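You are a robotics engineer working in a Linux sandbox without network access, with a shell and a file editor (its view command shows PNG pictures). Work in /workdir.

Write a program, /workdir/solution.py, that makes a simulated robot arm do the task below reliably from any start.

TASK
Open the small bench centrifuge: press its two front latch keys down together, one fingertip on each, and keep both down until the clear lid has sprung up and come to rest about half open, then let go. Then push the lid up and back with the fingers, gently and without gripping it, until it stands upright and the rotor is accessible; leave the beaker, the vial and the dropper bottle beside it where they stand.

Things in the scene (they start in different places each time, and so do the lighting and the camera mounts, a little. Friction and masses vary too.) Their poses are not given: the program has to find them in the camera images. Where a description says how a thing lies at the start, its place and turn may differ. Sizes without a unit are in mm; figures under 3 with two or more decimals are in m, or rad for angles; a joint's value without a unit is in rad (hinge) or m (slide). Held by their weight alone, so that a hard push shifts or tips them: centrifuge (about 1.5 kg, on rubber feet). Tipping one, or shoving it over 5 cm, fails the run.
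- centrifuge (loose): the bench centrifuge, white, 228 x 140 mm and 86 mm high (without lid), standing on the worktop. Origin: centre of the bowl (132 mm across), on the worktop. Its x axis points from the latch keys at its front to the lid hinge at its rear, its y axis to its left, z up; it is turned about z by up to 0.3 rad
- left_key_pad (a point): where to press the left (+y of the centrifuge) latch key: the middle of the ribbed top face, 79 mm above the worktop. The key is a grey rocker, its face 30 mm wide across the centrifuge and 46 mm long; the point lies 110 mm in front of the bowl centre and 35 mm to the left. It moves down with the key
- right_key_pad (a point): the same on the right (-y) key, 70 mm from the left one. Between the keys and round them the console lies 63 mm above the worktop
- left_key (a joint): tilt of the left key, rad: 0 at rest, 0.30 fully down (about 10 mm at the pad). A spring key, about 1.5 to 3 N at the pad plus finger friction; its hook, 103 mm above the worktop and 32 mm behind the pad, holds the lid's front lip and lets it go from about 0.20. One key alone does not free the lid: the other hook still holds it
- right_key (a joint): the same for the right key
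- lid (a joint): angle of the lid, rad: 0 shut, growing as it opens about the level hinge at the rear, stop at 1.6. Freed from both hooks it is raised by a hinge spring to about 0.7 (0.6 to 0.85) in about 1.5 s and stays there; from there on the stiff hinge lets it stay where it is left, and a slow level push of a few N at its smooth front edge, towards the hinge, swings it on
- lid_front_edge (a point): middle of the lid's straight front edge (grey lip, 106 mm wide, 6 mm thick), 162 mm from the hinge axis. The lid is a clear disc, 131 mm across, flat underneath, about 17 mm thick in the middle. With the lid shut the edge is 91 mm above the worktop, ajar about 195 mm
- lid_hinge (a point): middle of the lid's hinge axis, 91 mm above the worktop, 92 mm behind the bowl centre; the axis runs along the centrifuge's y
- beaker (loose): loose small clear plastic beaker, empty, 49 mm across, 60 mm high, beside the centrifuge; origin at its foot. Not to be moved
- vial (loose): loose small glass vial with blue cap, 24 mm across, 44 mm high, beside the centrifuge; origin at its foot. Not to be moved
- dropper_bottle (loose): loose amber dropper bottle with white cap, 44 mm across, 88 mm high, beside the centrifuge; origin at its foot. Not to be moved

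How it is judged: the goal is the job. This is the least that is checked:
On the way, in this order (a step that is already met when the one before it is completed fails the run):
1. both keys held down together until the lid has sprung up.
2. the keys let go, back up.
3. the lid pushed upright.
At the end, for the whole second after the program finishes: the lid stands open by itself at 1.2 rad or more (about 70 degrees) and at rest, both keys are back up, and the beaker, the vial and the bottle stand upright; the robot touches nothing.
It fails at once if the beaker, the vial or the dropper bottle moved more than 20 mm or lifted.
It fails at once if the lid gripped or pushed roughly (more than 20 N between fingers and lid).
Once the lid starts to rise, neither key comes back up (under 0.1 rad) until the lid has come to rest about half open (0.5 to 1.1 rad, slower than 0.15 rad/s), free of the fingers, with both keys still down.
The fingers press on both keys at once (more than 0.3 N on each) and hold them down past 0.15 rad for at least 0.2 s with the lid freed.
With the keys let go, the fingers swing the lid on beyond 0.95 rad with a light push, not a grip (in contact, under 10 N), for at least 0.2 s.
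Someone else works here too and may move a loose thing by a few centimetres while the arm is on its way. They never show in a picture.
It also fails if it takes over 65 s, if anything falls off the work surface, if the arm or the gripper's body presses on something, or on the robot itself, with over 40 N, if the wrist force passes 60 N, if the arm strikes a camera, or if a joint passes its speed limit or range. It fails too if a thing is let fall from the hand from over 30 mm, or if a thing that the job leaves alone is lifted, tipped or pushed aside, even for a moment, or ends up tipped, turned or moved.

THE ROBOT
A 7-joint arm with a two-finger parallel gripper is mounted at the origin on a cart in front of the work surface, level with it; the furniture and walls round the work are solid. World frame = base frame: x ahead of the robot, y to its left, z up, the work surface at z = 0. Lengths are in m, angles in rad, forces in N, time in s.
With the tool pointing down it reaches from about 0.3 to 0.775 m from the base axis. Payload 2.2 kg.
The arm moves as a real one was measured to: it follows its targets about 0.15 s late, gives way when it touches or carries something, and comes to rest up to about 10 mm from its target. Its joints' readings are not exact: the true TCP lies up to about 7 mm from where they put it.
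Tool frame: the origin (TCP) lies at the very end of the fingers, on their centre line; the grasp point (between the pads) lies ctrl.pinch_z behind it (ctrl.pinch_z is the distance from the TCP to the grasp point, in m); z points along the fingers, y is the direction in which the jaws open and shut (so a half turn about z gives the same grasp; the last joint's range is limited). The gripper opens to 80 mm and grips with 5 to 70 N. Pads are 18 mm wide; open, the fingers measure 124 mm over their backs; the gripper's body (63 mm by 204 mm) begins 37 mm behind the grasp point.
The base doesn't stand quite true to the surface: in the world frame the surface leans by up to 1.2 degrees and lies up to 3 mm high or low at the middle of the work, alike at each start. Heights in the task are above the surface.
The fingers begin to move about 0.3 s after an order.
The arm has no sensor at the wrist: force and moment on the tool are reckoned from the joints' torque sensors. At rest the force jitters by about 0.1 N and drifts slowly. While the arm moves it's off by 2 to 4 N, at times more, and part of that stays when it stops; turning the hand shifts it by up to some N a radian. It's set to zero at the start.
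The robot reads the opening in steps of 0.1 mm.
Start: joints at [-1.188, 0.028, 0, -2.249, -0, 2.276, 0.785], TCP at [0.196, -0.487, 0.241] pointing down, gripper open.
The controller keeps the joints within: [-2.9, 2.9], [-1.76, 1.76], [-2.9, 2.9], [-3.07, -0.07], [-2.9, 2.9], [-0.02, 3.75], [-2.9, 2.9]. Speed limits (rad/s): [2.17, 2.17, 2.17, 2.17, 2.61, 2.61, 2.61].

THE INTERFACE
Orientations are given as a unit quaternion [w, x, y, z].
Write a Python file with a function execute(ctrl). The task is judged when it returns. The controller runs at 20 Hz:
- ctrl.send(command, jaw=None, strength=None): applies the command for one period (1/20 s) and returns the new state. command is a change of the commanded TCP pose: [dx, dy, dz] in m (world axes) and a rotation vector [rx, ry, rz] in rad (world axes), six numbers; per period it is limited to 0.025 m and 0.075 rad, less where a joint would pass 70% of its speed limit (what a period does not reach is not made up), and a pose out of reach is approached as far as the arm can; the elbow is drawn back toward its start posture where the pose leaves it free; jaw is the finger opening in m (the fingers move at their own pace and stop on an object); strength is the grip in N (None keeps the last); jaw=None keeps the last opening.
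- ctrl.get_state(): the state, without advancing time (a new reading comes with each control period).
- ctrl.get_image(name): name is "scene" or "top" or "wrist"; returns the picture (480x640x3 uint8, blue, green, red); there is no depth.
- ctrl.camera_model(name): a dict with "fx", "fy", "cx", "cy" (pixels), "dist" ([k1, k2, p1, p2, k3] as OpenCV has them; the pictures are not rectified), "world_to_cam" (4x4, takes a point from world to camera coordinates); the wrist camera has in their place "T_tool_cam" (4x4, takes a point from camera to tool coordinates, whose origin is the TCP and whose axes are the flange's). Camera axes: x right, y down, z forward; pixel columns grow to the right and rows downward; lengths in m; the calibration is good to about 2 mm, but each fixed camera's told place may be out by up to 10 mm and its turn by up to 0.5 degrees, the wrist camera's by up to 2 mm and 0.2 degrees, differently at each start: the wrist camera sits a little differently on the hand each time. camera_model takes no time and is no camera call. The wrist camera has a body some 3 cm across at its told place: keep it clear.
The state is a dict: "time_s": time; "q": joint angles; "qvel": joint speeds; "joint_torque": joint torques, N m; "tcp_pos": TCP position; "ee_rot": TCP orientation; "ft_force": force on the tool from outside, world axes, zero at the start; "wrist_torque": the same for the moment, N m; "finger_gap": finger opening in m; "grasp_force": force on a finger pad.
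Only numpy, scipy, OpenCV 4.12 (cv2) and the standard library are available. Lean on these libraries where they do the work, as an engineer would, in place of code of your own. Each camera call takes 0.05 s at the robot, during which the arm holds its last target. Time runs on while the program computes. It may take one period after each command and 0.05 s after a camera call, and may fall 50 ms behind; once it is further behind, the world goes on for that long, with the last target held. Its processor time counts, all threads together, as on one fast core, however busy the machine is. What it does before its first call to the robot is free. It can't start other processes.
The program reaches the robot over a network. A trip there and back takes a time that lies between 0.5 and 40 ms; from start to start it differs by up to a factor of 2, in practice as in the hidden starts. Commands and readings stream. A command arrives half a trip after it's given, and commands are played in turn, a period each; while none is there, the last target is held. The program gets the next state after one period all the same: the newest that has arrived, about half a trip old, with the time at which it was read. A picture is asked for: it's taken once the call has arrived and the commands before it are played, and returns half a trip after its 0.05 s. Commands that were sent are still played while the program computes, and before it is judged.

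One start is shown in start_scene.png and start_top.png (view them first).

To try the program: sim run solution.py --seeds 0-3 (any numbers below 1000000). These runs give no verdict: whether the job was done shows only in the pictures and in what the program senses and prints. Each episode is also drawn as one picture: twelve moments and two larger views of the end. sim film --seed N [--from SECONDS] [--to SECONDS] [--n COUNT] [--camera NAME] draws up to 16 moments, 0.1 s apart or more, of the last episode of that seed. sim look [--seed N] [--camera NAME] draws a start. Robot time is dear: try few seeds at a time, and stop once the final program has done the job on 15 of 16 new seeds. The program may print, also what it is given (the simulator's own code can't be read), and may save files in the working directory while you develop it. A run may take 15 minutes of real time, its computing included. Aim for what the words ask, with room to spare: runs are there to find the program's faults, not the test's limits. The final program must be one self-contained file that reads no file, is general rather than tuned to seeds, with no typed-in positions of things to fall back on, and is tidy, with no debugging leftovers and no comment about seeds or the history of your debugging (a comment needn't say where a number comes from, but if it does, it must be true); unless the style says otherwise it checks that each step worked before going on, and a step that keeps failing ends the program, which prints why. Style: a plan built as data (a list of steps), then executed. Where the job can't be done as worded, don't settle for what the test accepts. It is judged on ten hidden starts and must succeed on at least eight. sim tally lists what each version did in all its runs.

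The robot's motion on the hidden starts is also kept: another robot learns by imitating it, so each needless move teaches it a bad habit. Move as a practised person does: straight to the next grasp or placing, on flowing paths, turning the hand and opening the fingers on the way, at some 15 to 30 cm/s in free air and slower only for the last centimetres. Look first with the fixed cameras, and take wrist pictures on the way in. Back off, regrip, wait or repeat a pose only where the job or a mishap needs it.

View /workdir/start_scene.png

View /workdir/start_top.png

```bash
cd /workdir; ls -la; sim --help; nproc; python3 -V
```

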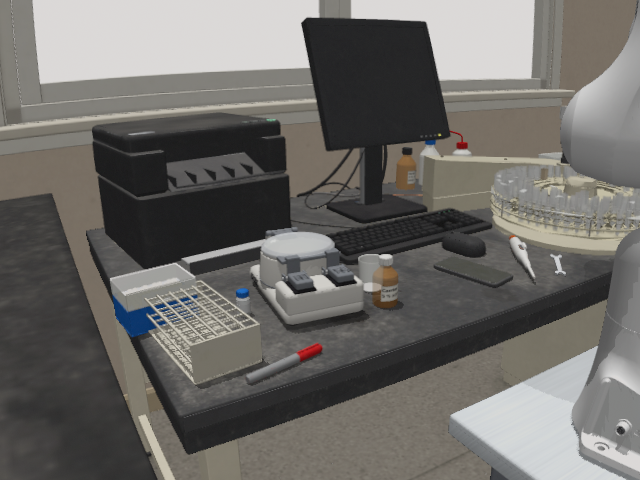

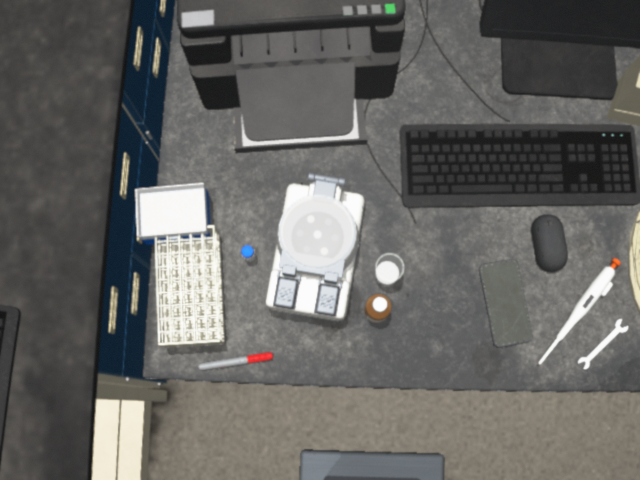

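```text
total 744
drwxr-xr-x  3 agent agent   4096 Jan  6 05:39 .
drwxr-xr-x 23 root  root    4096 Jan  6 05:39 ..
drwxr-xr-x  2 agent agent   4096 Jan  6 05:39 pics
-rw-r--r--  1 agent agent 363987 Jan  1  1970 start_scene.png
-rw-r--r--  1 agent agent 381914 Jan  1  1970 start_top.png
usage: sim [-h] {run,look,film,tally} ...

positional arguments:
  {run,look,film,tally}

options:
  -h, --help            show this help message and exit
4
Python 3.13.15
```

```bash
cd /workdir; for c in run look film tally; do sim $c --help; done; ls pics
cat > probe.py <<'E'
import numpy as np, cv2, pickle, time
def execute(ctrl):
    np.set_printoptions(precision=4,suppress=True)
    s=ctrl.get_state(); print(s, ctrl.pinch_z, [a for a in dir(ctrl) if a[0]!='_'])
    d={}
    for n in ("scene","top","wrist"):
        m=ctrl.camera_model(n); print(n,m)
        d[n]=(m,ctrl.get_image(n))
    d['s']=s
    pickle.dump(d,open('data/start_%d.pkl'%(int(d['top'][1].sum())%100000),'wb'))
E
mkdir -p data; time sim run probe.py --seeds 0; ls data pics
```

```text
usage: sim run [-h] [--seeds SEEDS] [--film] program

positional arguments:
  program

options:
  -h, --help     show this help message and exit
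  --seeds SEEDS
  --film
usage: sim look [-h] [--seed SEED] [--camera CAMERA]

options:
  -h, --help       show this help message and exit
  --seed SEED
  --camera CAMERA
usage: sim film [-h] [--seed SEED] [--from START] [--to STOP] [--n N]
                [--camera CAMERA]

options:
  -h, --help       show this help message and exit
  --seed SEED
  --from START
  --to STOP
  --n N
  --camera CAMERA
usage: sim tally [-h] [program]

positional arguments:
  program

options:
  -h, --help  show this help message and exit
seed 0: ran (1.47 s)
  peaks (forces smoothed over 0.04 s; joint_speed as a share of its limit): {'wrist_N': 0.05, 'joint_speed': 0.0}
  printed:
    {'time_s': 0.0, 'q': array([-1.1881,  0.0269,  0.0001, -2.2511,  0.    ,  2.2762,  0.7854]), 'qvel': array([-0.0007, -0.0002, -0.0005,  0.0001,  0.0002,  0.0011,  0.0005]), 'joint_torque': array([  0.4136, -29.1043,   0.4622,  21.4534,   0.4739,   2.4358,
             0.1001]), 'tcp_pos': array([ 0.1958, -0.4862,  0.2405]), 'ee_rot': array([-0.0005,  0.8287, -0.5597, -0.0007]), 'ft_force': array([0., 0., 0.]), 'wrist_torque': array([-0.0019, -0.0013, -0.0029]), 'grasp_force': 0.0, 'finger_gap': 0.08054599999999999} 0.0088 ['Unreachable', 'camera_model', 'get_image', 'get_state', 'pinch_z', 'send']
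    scene {'fx': 549.3591426974342, 'fy': 549.3591426974342, 'cx': 317.932777160761, 'cy': 236.72871199258356, 'dist': array([-0.1643,  0.    ,  0.    ,  0.    ,  0.    ]), 'world_to_cam': array([[-0.5054, -0.8626, -0.0239,  0.3568],
           [-0.2909,  0.1964, -0.9364,  0.2008],
           [ 0.8124, -0.4663, -0.3502,  0.6118],
           [ 0.    ,  0.    ,  0.    ,  1.    ]])}
    top {'fx': 803.1204494830492, 'fy': 803.1204494830492, 'cx': 319.3489598276763, 'cy': 239.03534709257883, 'dist': array([-0.2345,  0.    ,  0.    ,  0.    ,  0.    ]), 'world_to_cam': array([[-0.0075, -1.    , -0.0048,  0.1485],
           [-0.9836,  0.0083, -0.1802,  0.5575],
           [ 0.1802,  0.0034, -0.9836,  1.2947],
           [ 0.    ,  0.    ,  0.    ,  1.    ]])}
    wrist {'fx': 422.77673595879116, 'fy': 422.77673595879116, 'cx': 322.4297250861941, 'cy': 237.8298711597184, 'dist': array([-0.0777,  0.    ,  0.    ,  0.    ,  0.    ]), 'T_tool_cam': array([[-0.0009, -0.9457, -0.3251,  0.0696],
           [ 1.    , -0.0009, -0.0002,  0.0012],
           [-0.0002, -0.3251,  0.9457, -0.0923],
           [ 0.    ,  0.    ,  0.    ,  1.    ]])}
1 run
data:
start_88532.pkl

pics:

real	0m5.760s
user	0m0.031s
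sys	0m0.000s
```

```bash
cd /workdir; sim run probe.py --seeds 1-7 | grep seed; ls data pics . ; cat > v.py <<'E'
import pickle,glob,cv2,numpy as np,os
fs=sorted(glob.glob('data/start*.pkl'),key=os.path.getmtime)
T=[];S=[]
for f in fs:
    d=pickle.load(open(f,'rb'))
    T.append(cv2.resize(d['top'][1][130:370,200:440],None,fx=2,fy=2,interpolation=cv2.INTER_CUBIC))
    S.append(cv2.resize(d['scene'][1][190:350,200:440],None,fx=2,fy=2,interpolation=cv2.INTER_CUBIC))
    for n in('top','scene'):print(n,np.linalg.inv(d[n][0]['world_to_cam'])[:3,3].round(3),end=' ')
    print()
cv2.imwrite('T.png',np.vstack([np.hstack(T[:4]),np.hstack(T[4:8])]))
cv2.imwrite('S.png',np.vstack([np.hstack(S[:4]),np.hstack(S[4:8])]))
E
python3 v.py
```

View /workdir/T.png

View /workdir/S.png

```text
seed 1: ran (1.47 s)
seed 2: ran (1.47 s)
seed 3: ran (1.47 s)
seed 4: ran (1.46 s)
seed 5: ran (1.46 s)
seed 6: ran (1.47 s)
seed 7: ran (1.46 s)
.:
data
pics
probe.py
start_scene.png
start_top.png

data:
start_19950.pkl
start_20134.pkl
start_28033.pkl
start_39068.pkl
start_55814.pkl
start_79805.pkl
start_87828.pkl
start_88532.pkl

pics:
top [0.316 0.139 1.375] scene [-0.258  0.554  0.411] 
top [0.316 0.121 1.394] scene [-0.253  0.569  0.42 ] 
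top [0.311 0.13  1.367] scene [-0.24   0.573  0.409] 
top [0.301 0.121 1.401] scene [-0.264  0.557  0.416] 
top [0.314 0.128 1.362] scene [-0.247  0.579  0.435] 
top [0.29  0.127 1.393] scene [-0.249  0.584  0.41 ] 
top [0.296 0.11  1.397] scene [-0.239  0.585  0.435] 
top [0.311 0.137 1.365] scene [-0.273  0.564  0.406]
```

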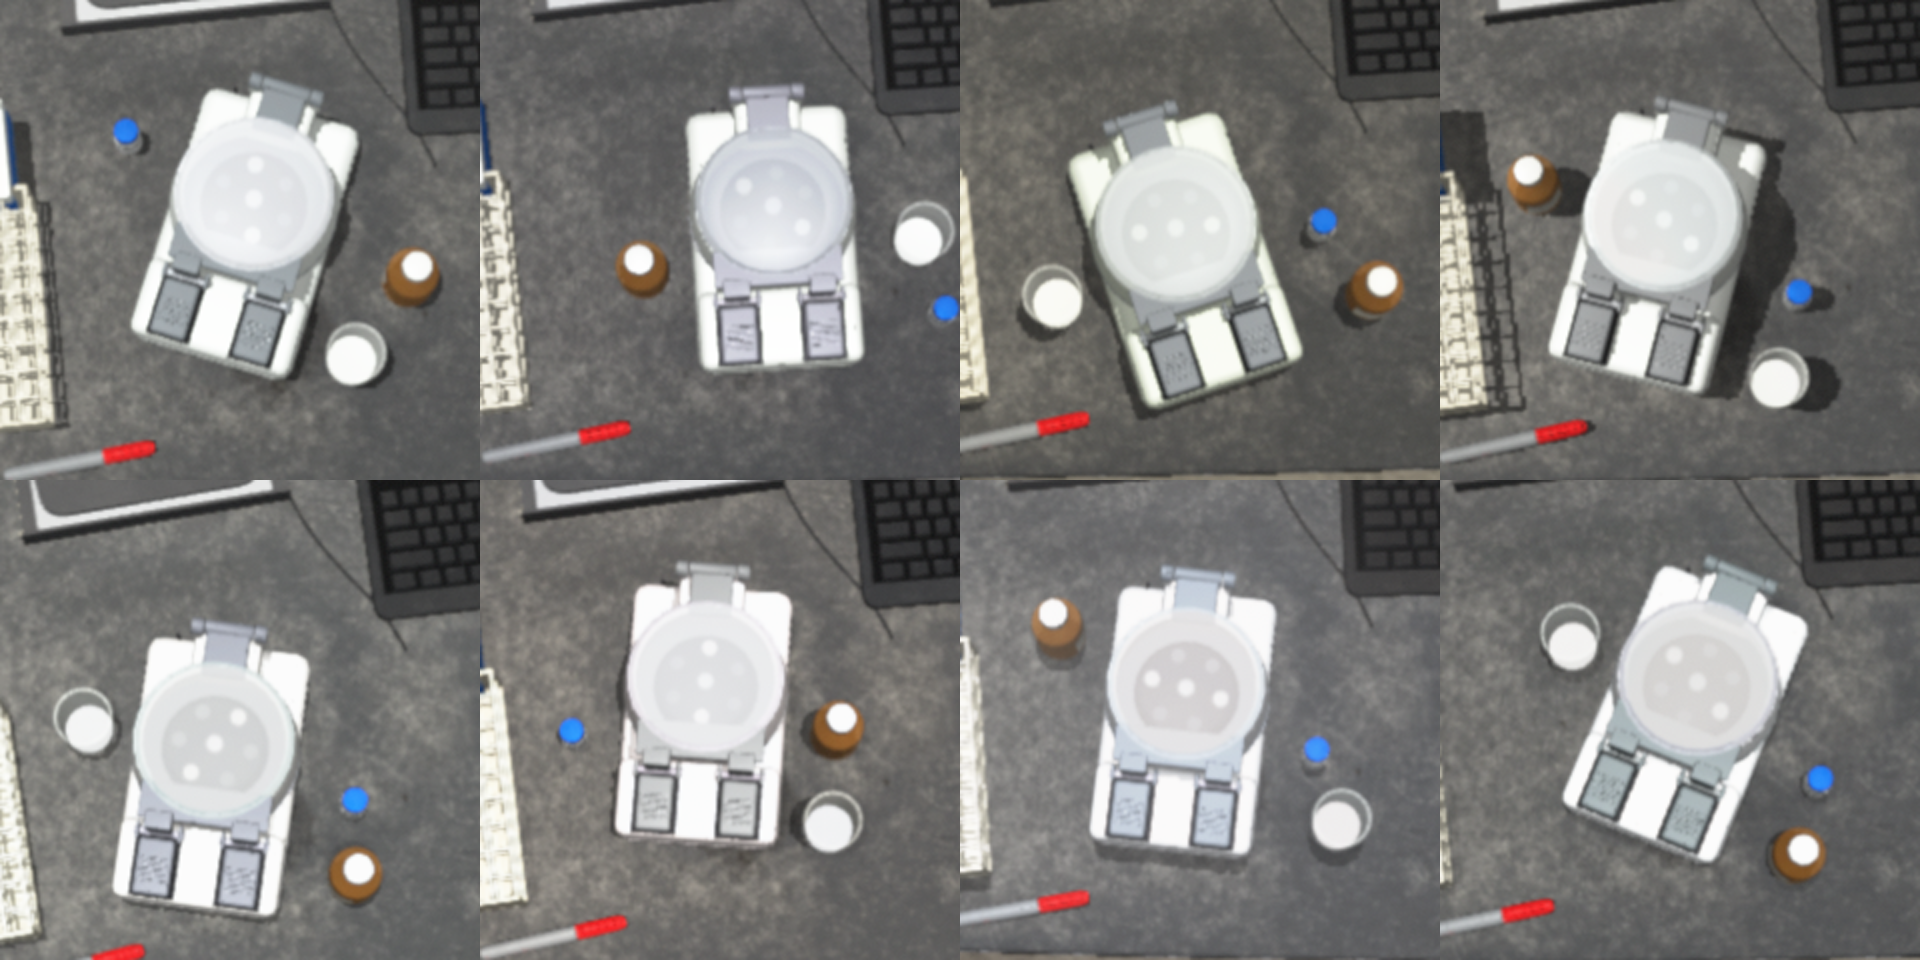

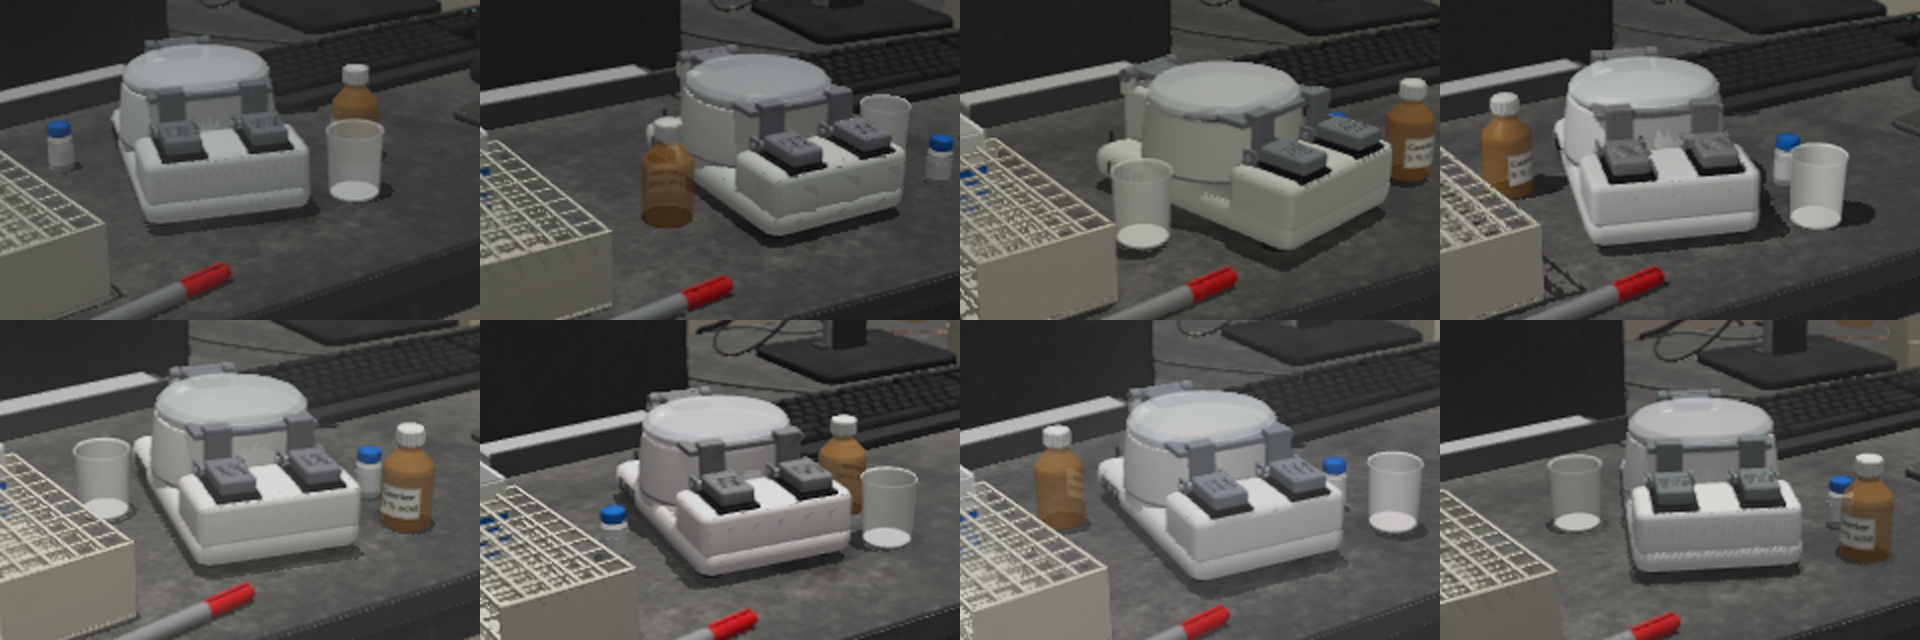

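```bash
cd /workdir; cat > v2.py <<'E'
import pickle,glob,cv2,numpy as np,os,time
from scipy.spatial.transform import Rotation as Ro
def project(m,W2C,P):
    c=P@W2C[:3,:3].T+W2C[:3,3]; n=c[...,:2]/c[...,2:]
    n=n*(1+m['dist'][0]*(n**2).sum(-1,keepdims=True))
    return n*[m['fx'],m['fy']]+[m['cx'],m['cy']]
def templ(yaw,res):
    n=int(.16/res); g=np.arange(-n,n+1)*res
    X,Y=np.meshgrid(g,g,indexing='ij'); x=np.cos(yaw)*X+np.sin(yaw)*Y; y=-np.sin(yaw)*X+np.cos(yaw)*Y
    T=np.zeros_like(X,np.float32)
    T[(x>-.138)&(x<.09)&(abs(y)<.068)]=1
    T[(abs(x+.108)<.027)&(abs(abs(y)-.035)<.019)]=0
    return T
if __name__=='__main__':
  fs=sorted(glob.glob('data/start*.pkl'),key=os.path.getmtime);O=[]
  for f in fs:
    d=pickle.load(open(f,'rb'));m,im=d['top'];res=.003
    X,Y=np.meshgrid(np.arange(.2,.9,res),np.arange(-.3,.55,res),indexing='ij')
    uv=project(m,m['world_to_cam'],np.dstack([X,Y,X*0+.07])).astype('f4')
    g=cv2.remap(cv2.cvtColor(im,6),uv,None,1).astype('f4');b=[]
    t=time.process_time()
    for yaw in np.arange(-.4,.41,.04):
        T=templ(yaw,res);r=cv2.matchTemplate(g,T,cv2.TM_CCOEFF_NORMED);_,v,_,l=cv2.minMaxLoc(r);n=len(T)//2
        b.append((v,X[l[1]+n,0],Y[0,l[0]+n],yaw))
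    v,x0,y0,yaw=max(b);print(np.round(max(b),3),time.process_time()-t)
    x,y=np.meshgrid(np.arange(.13,-.17,-.0005),np.arange(.1,-.1,-.0005),indexing='ij')
    uv=project(m,m['world_to_cam'],np.dstack([x0+np.cos(yaw)*x-np.sin(yaw)*y,y0+np.sin(yaw)*x+np.cos(yaw)*y,x*0+.07])).astype('f4')
    O.append(cv2.remap(im,uv,None,2))
  cv2.imwrite('T.png',np.vstack([np.hstack(O[:4]),np.hstack(O[4:8])]))
E
python3 v2.py
cat > kin.py <<'E'
import numpy as np
from scipy.spatial.transform import Rotation as Ro
from scipy.optimize import least_squares
DH=[(0,.333,0),(0,0,-np.pi/2),(0,.316,np.pi/2),(.0825,0,np.pi/2),(-.0825,.384,-np.pi/2),(0,0,np.pi/2),(.088,0,np.pi/2)]
def fk(q):
    T=np.eye(4)
    for (a,d,al),t in zip(DH,q):
        c,s,ca,sa=np.cos(t),np.sin(t),np.cos(al),np.sin(al)
        T=T@np.array([[c,-s,0,a],[s*ca,c*ca,-sa,-d*sa],[s*sa,c*sa,ca,d*ca],[0,0,0,1]])
    E=np.eye(4);E[2,3]=.107+.1122;E[:3,:3]=Ro.from_euler('z',-np.pi/4).as_matrix()
    return T@E
q0=np.array([-1.1881,0.0269,0.0001,-2.2511,0.,2.2762,0.7854])
if __name__=='__main__':
  print(fk(q0).round(4))
  for p in ([.38,.12,.07],[.43,.15,.07],[.36,.12,.2],[.62,.15,.24]):
   for tilt in (.35,.52,.7):
    for yaw in(-.3,.3):
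     R=Ro.from_euler('z',yaw)*Ro.from_euler('y',-tilt)*Ro.from_euler('x',np.pi)
     def f(q):
        T=fk(q);return np.r_[T[:3,3]-p,(Ro.from_matrix(T[:3,:3])*R.inv()).as_rotvec(),1e-3*(q-q0)[1:]]
     print(p,tilt,yaw,least_squares(f,q0).x.round(2))
E
python3 kin.py
```

View /workdir/T.png

```text
[ 0.814  0.569  0.132 -0.32 ] 0.0858587449999999
[0.815 0.548 0.084 0.04 ] 0.027233280999999887
[0.814 0.515 0.153 0.28 ] 0.024858539000000013
[ 0.778  0.542  0.144 -0.28 ] 0.02502422900000001
[ 0.804  0.518  0.144 -0.24 ] 0.026043180000000055
[ 0.809  0.56   0.138 -0.12 ] 0.02454174000000009
[ 0.82   0.542  0.132 -0.08 ] 0.023518418999999957
[ 0.822  0.548  0.093 -0.4  ] 0.02403961999999993
[[ 3.735e-01 -9.276e-01 -7.000e-04  1.958e-01]
 [-9.276e-01 -3.735e-01  1.700e-03 -4.862e-01]
 [-1.800e-03 -0.000e+00 -1.000e+00  2.405e-01]
 [ 0.000e+00  0.000e+00  0.000e+00  1.000e+00]]
[0.38, 0.12, 0.07] 0.35 -0.3 [-1.56 -1.29 -1.07 -4.41 -1.78  2.47  0.94]
[0.38, 0.12, 0.07] 0.35 0.3 [-1.76 -1.06 -0.92 -4.39 -1.66  2.58  0.06]
[0.38, 0.12, 0.07] 0.52 -0.3 [-1.46 -1.42 -1.01 -4.38 -1.67  2.66  1.  ]
[0.38, 0.12, 0.07] 0.52 0.3 [-1.74 -1.07 -0.83 -4.38 -1.31  2.78 -0.22]
[0.38, 0.12, 0.07] 0.7 -0.3 [-2.05 -1.01 -0.32 -4.64 -0.99  3.61 -0.22]
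[0.38, 0.12, 0.07] 0.7 0.3 [-3.08 -1.04  0.45 -4.31 -2.62  3.77  0.1 ]
[0.43, 0.15, 0.07] 0.35 -0.3 [-1.68 -1.35 -1.1  -4.58 -1.84  2.4   0.99]
[0.43, 0.15, 0.07] 0.35 0.3 [-1.84 -1.15 -0.94 -4.55 -1.72  2.51  0.15]
[0.43, 0.15, 0.07] 0.52 -0.3 [-1.57 -1.47 -1.08 -4.54 -1.75  2.58  1.05]
[0.43, 0.15, 0.07] 0.52 0.3 [-1.83 -1.14 -0.84 -4.53 -1.45  2.74 -0.08]
[0.43, 0.15, 0.07] 0.7 -0.3 [-2.22 -1.04 -0.23 -4.86 -0.92  3.7  -0.46]
[0.43, 0.15, 0.07] 0.7 0.3 [-1.71 -1.27 -0.9  -4.53 -0.93  2.79 -0.4 ]
[0.36, 0.12, 0.2] 0.35 -0.3 [-0.09 -0.46  0.54 -2.95 -0.    2.81  1.52]
[0.36, 0.12, 0.2] 0.35 0.3 [ 0.3  -0.42  0.02 -3.   -0.    2.92  0.81]
[0.36, 0.12, 0.2] 0.52 -0.3 [-1.17 -1.29 -1.56 -4.24 -1.96  2.21  1.09]
[0.36, 0.12, 0.2] 0.52 0.3 [-1.24 -1.   -1.53 -4.18 -1.79  2.35  0.23]
[0.36, 0.12, 0.2] 0.7 -0.3 [-2.27 -0.5  -0.1  -4.61 -0.83  3.94 -0.71]
[0.36, 0.12, 0.2] 0.7 0.3 [-1.2  -0.95 -1.38 -4.13 -1.56  2.66  0.09]
[0.62, 0.15, 0.24] 0.35 -0.3 [ 0.55  0.24 -0.29 -2.08 -0.23  2.6   1.54]
[0.62, 0.15, 0.24] 0.35 0.3 [ 0.2   0.21  0.04 -2.13  0.03  2.69  0.69]
[0.62, 0.15, 0.24] 0.52 -0.3 [ 0.85  0.25 -0.61 -2.18 -0.41  2.79  1.73]
[0.62, 0.15, 0.24] 0.52 0.3 [ 0.14  0.2   0.11 -2.25  0.07  2.96  0.66]
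[0.62, 0.15, 0.24] 0.7 -0.3 [ 1.46  0.55 -1.17 -2.27  0.27  3.04  1.31]
[0.62, 0.15, 0.24] 0.7 0.3 [-0.05  0.22  0.28 -2.34 -0.05  3.25  0.73]
```

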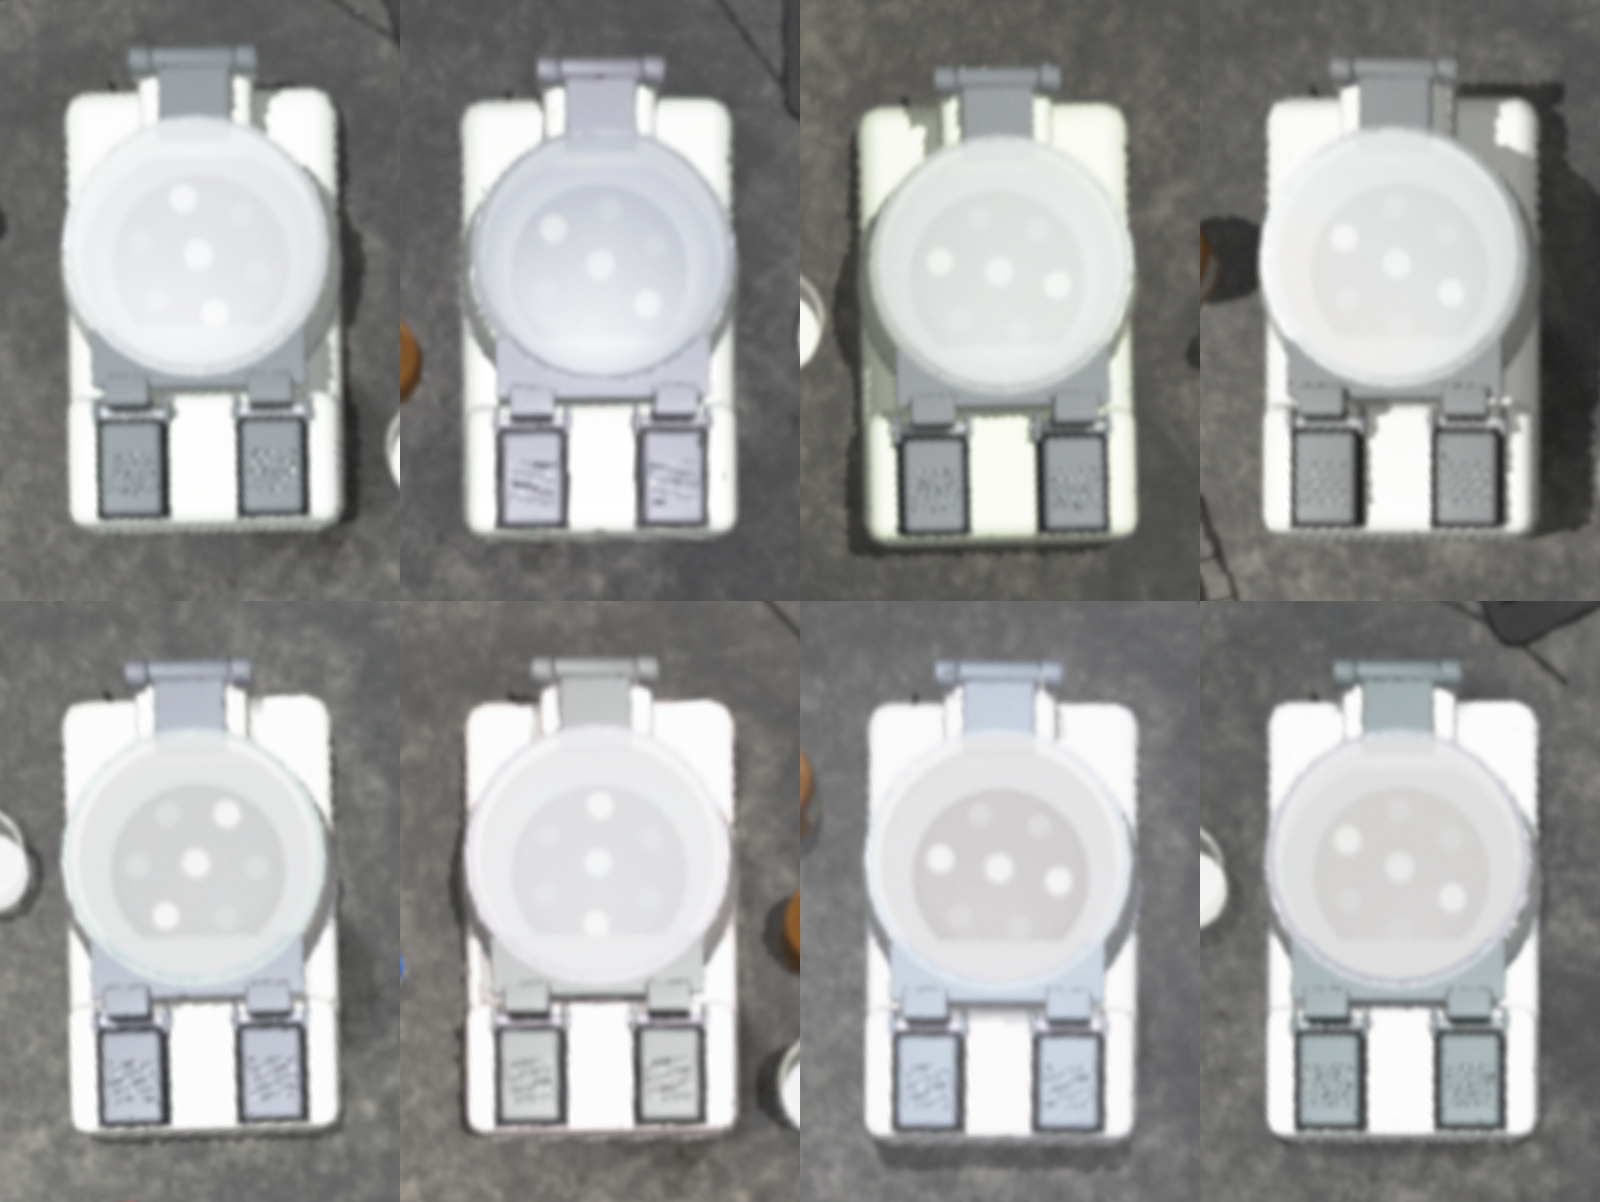

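```bash
cd /workdir; cat > k2.py <<'E'
from kin import *
lo=[-2.9,-1.76,-2.9,-3.07,-2.9,-.02,-2.9];hi=[2.9,1.76,2.9,-.07,2.9,3.75,2.9]
for p in ([.37,.12,.07],[.41,.13,.07],[.39,.13,.16],[.62,.15,.24]):
   for tilt in (.25,.35,.52):
    for yaw in(-.4,.3):
     R=Ro.from_euler('z',yaw)*Ro.from_euler('y',-tilt)*Ro.from_euler('x',np.pi)
     def f(q):
        T=fk(q);return np.r_[T[:3,3]-p,(Ro.from_matrix(T[:3,:3])*R.inv()).as_rotvec(),1e-3*q[2]]
     r=least_squares(f,[.3,0,0,-2.6,0,2.7,.8],bounds=(lo,hi));print(p,tilt,yaw,r.x.round(2),round(r.cost**.5,4))
E
python3 k2.py
```

```text
[0.37, 0.12, 0.07] 0.25 -0.4 [ 1.47  0.28 -0.89 -2.82  0.64  3.13  1.17] 0.0006
[0.37, 0.12, 0.07] 0.25 0.3 [ 0.33  0.14 -0.   -2.89  0.05  3.29  0.76] 0.0
[0.37, 0.12, 0.07] 0.35 -0.4 [ 0.23  0.14 -0.03 -2.7  -1.54  2.95  2.9 ] 0.0
[0.37, 0.12, 0.07] 0.35 0.3 [ 0.32  0.19 -0.   -2.93  0.03  3.47  0.78] 0.0
[0.37, 0.12, 0.07] 0.52 -0.4 [-1.38 -0.82  1.75 -2.79 -1.1   3.56  2.9 ] 0.0012
[0.37, 0.12, 0.07] 0.52 0.3 [ 0.37  0.27 -0.05 -2.97  0.    3.75  0.81] 0.0078
[0.41, 0.13, 0.07] 0.25 -0.4 [ 0.21  0.2  -0.   -2.64 -1.01  2.97  2.38] 0.0
[0.41, 0.13, 0.07] 0.25 0.3 [ 0.33  0.21 -0.   -2.77  0.08  3.22  0.73] 0.0
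[0.41, 0.13, 0.07] 0.35 -0.4 [ 0.21  0.21 -0.   -2.61 -1.4   2.94  2.76] 0.0
[0.41, 0.13, 0.07] 0.35 0.3 [ 0.31  0.24 -0.   -2.81  0.02  3.4   0.78] 0.0
[0.41, 0.13, 0.07] 0.52 -0.4 [-1.53 -0.73  1.85 -2.66 -1.16  3.45  2.9 ] 0.0013
[0.41, 0.13, 0.07] 0.52 0.3 [ 0.31  0.34  0.   -2.86  0.01  3.71  0.79] 0.0
[0.39, 0.13, 0.16] 0.25 -0.4 [ 0.32 -0.16  0.   -2.79 -0.48  2.78  1.94] 0.0
[0.39, 0.13, 0.16] 0.25 0.3 [ 0.32 -0.17  0.   -2.85 -0.02  2.93  0.83] 0.0
[0.39, 0.13, 0.16] 0.35 -0.4 [ 0.3  -0.16  0.   -2.8  -0.78  2.82  2.21] 0.0
[0.39, 0.13, 0.16] 0.35 0.3 [ 0.31 -0.17 -0.   -2.91 -0.07  3.1   0.86] 0.0
[0.39, 0.13, 0.16] 0.52 -0.4 [ 0.3  -0.16  0.   -2.79 -1.28  2.8   2.68] 0.0
[0.39, 0.13, 0.16] 0.52 0.3 [ 0.37 -0.11  0.   -2.99  0.13  3.4   0.72] 0.0
[0.62, 0.15, 0.24] 0.25 -0.4 [ 0.26  0.26 -0.   -2.   -0.24  2.44  1.62] 0.0
[0.62, 0.15, 0.24] 0.25 0.3 [ 0.24  0.24 -0.   -2.05  0.03  2.54  0.7 ] 0.0
[0.62, 0.15, 0.24] 0.35 -0.4 [ 0.27  0.24 -0.   -2.06 -0.38  2.54  1.74] 0.0
[0.62, 0.15, 0.24] 0.35 0.3 [ 0.24  0.21 -0.   -2.13  0.05  2.69  0.68] 0.0
[0.62, 0.15, 0.24] 0.52 -0.4 [ 0.26  0.22  0.   -2.12 -0.72  2.66  2.04] 0.0
[0.62, 0.15, 0.24] 0.52 0.3 [ 0.25  0.2  -0.   -2.24  0.14  2.96  0.6 ] 0.0
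```

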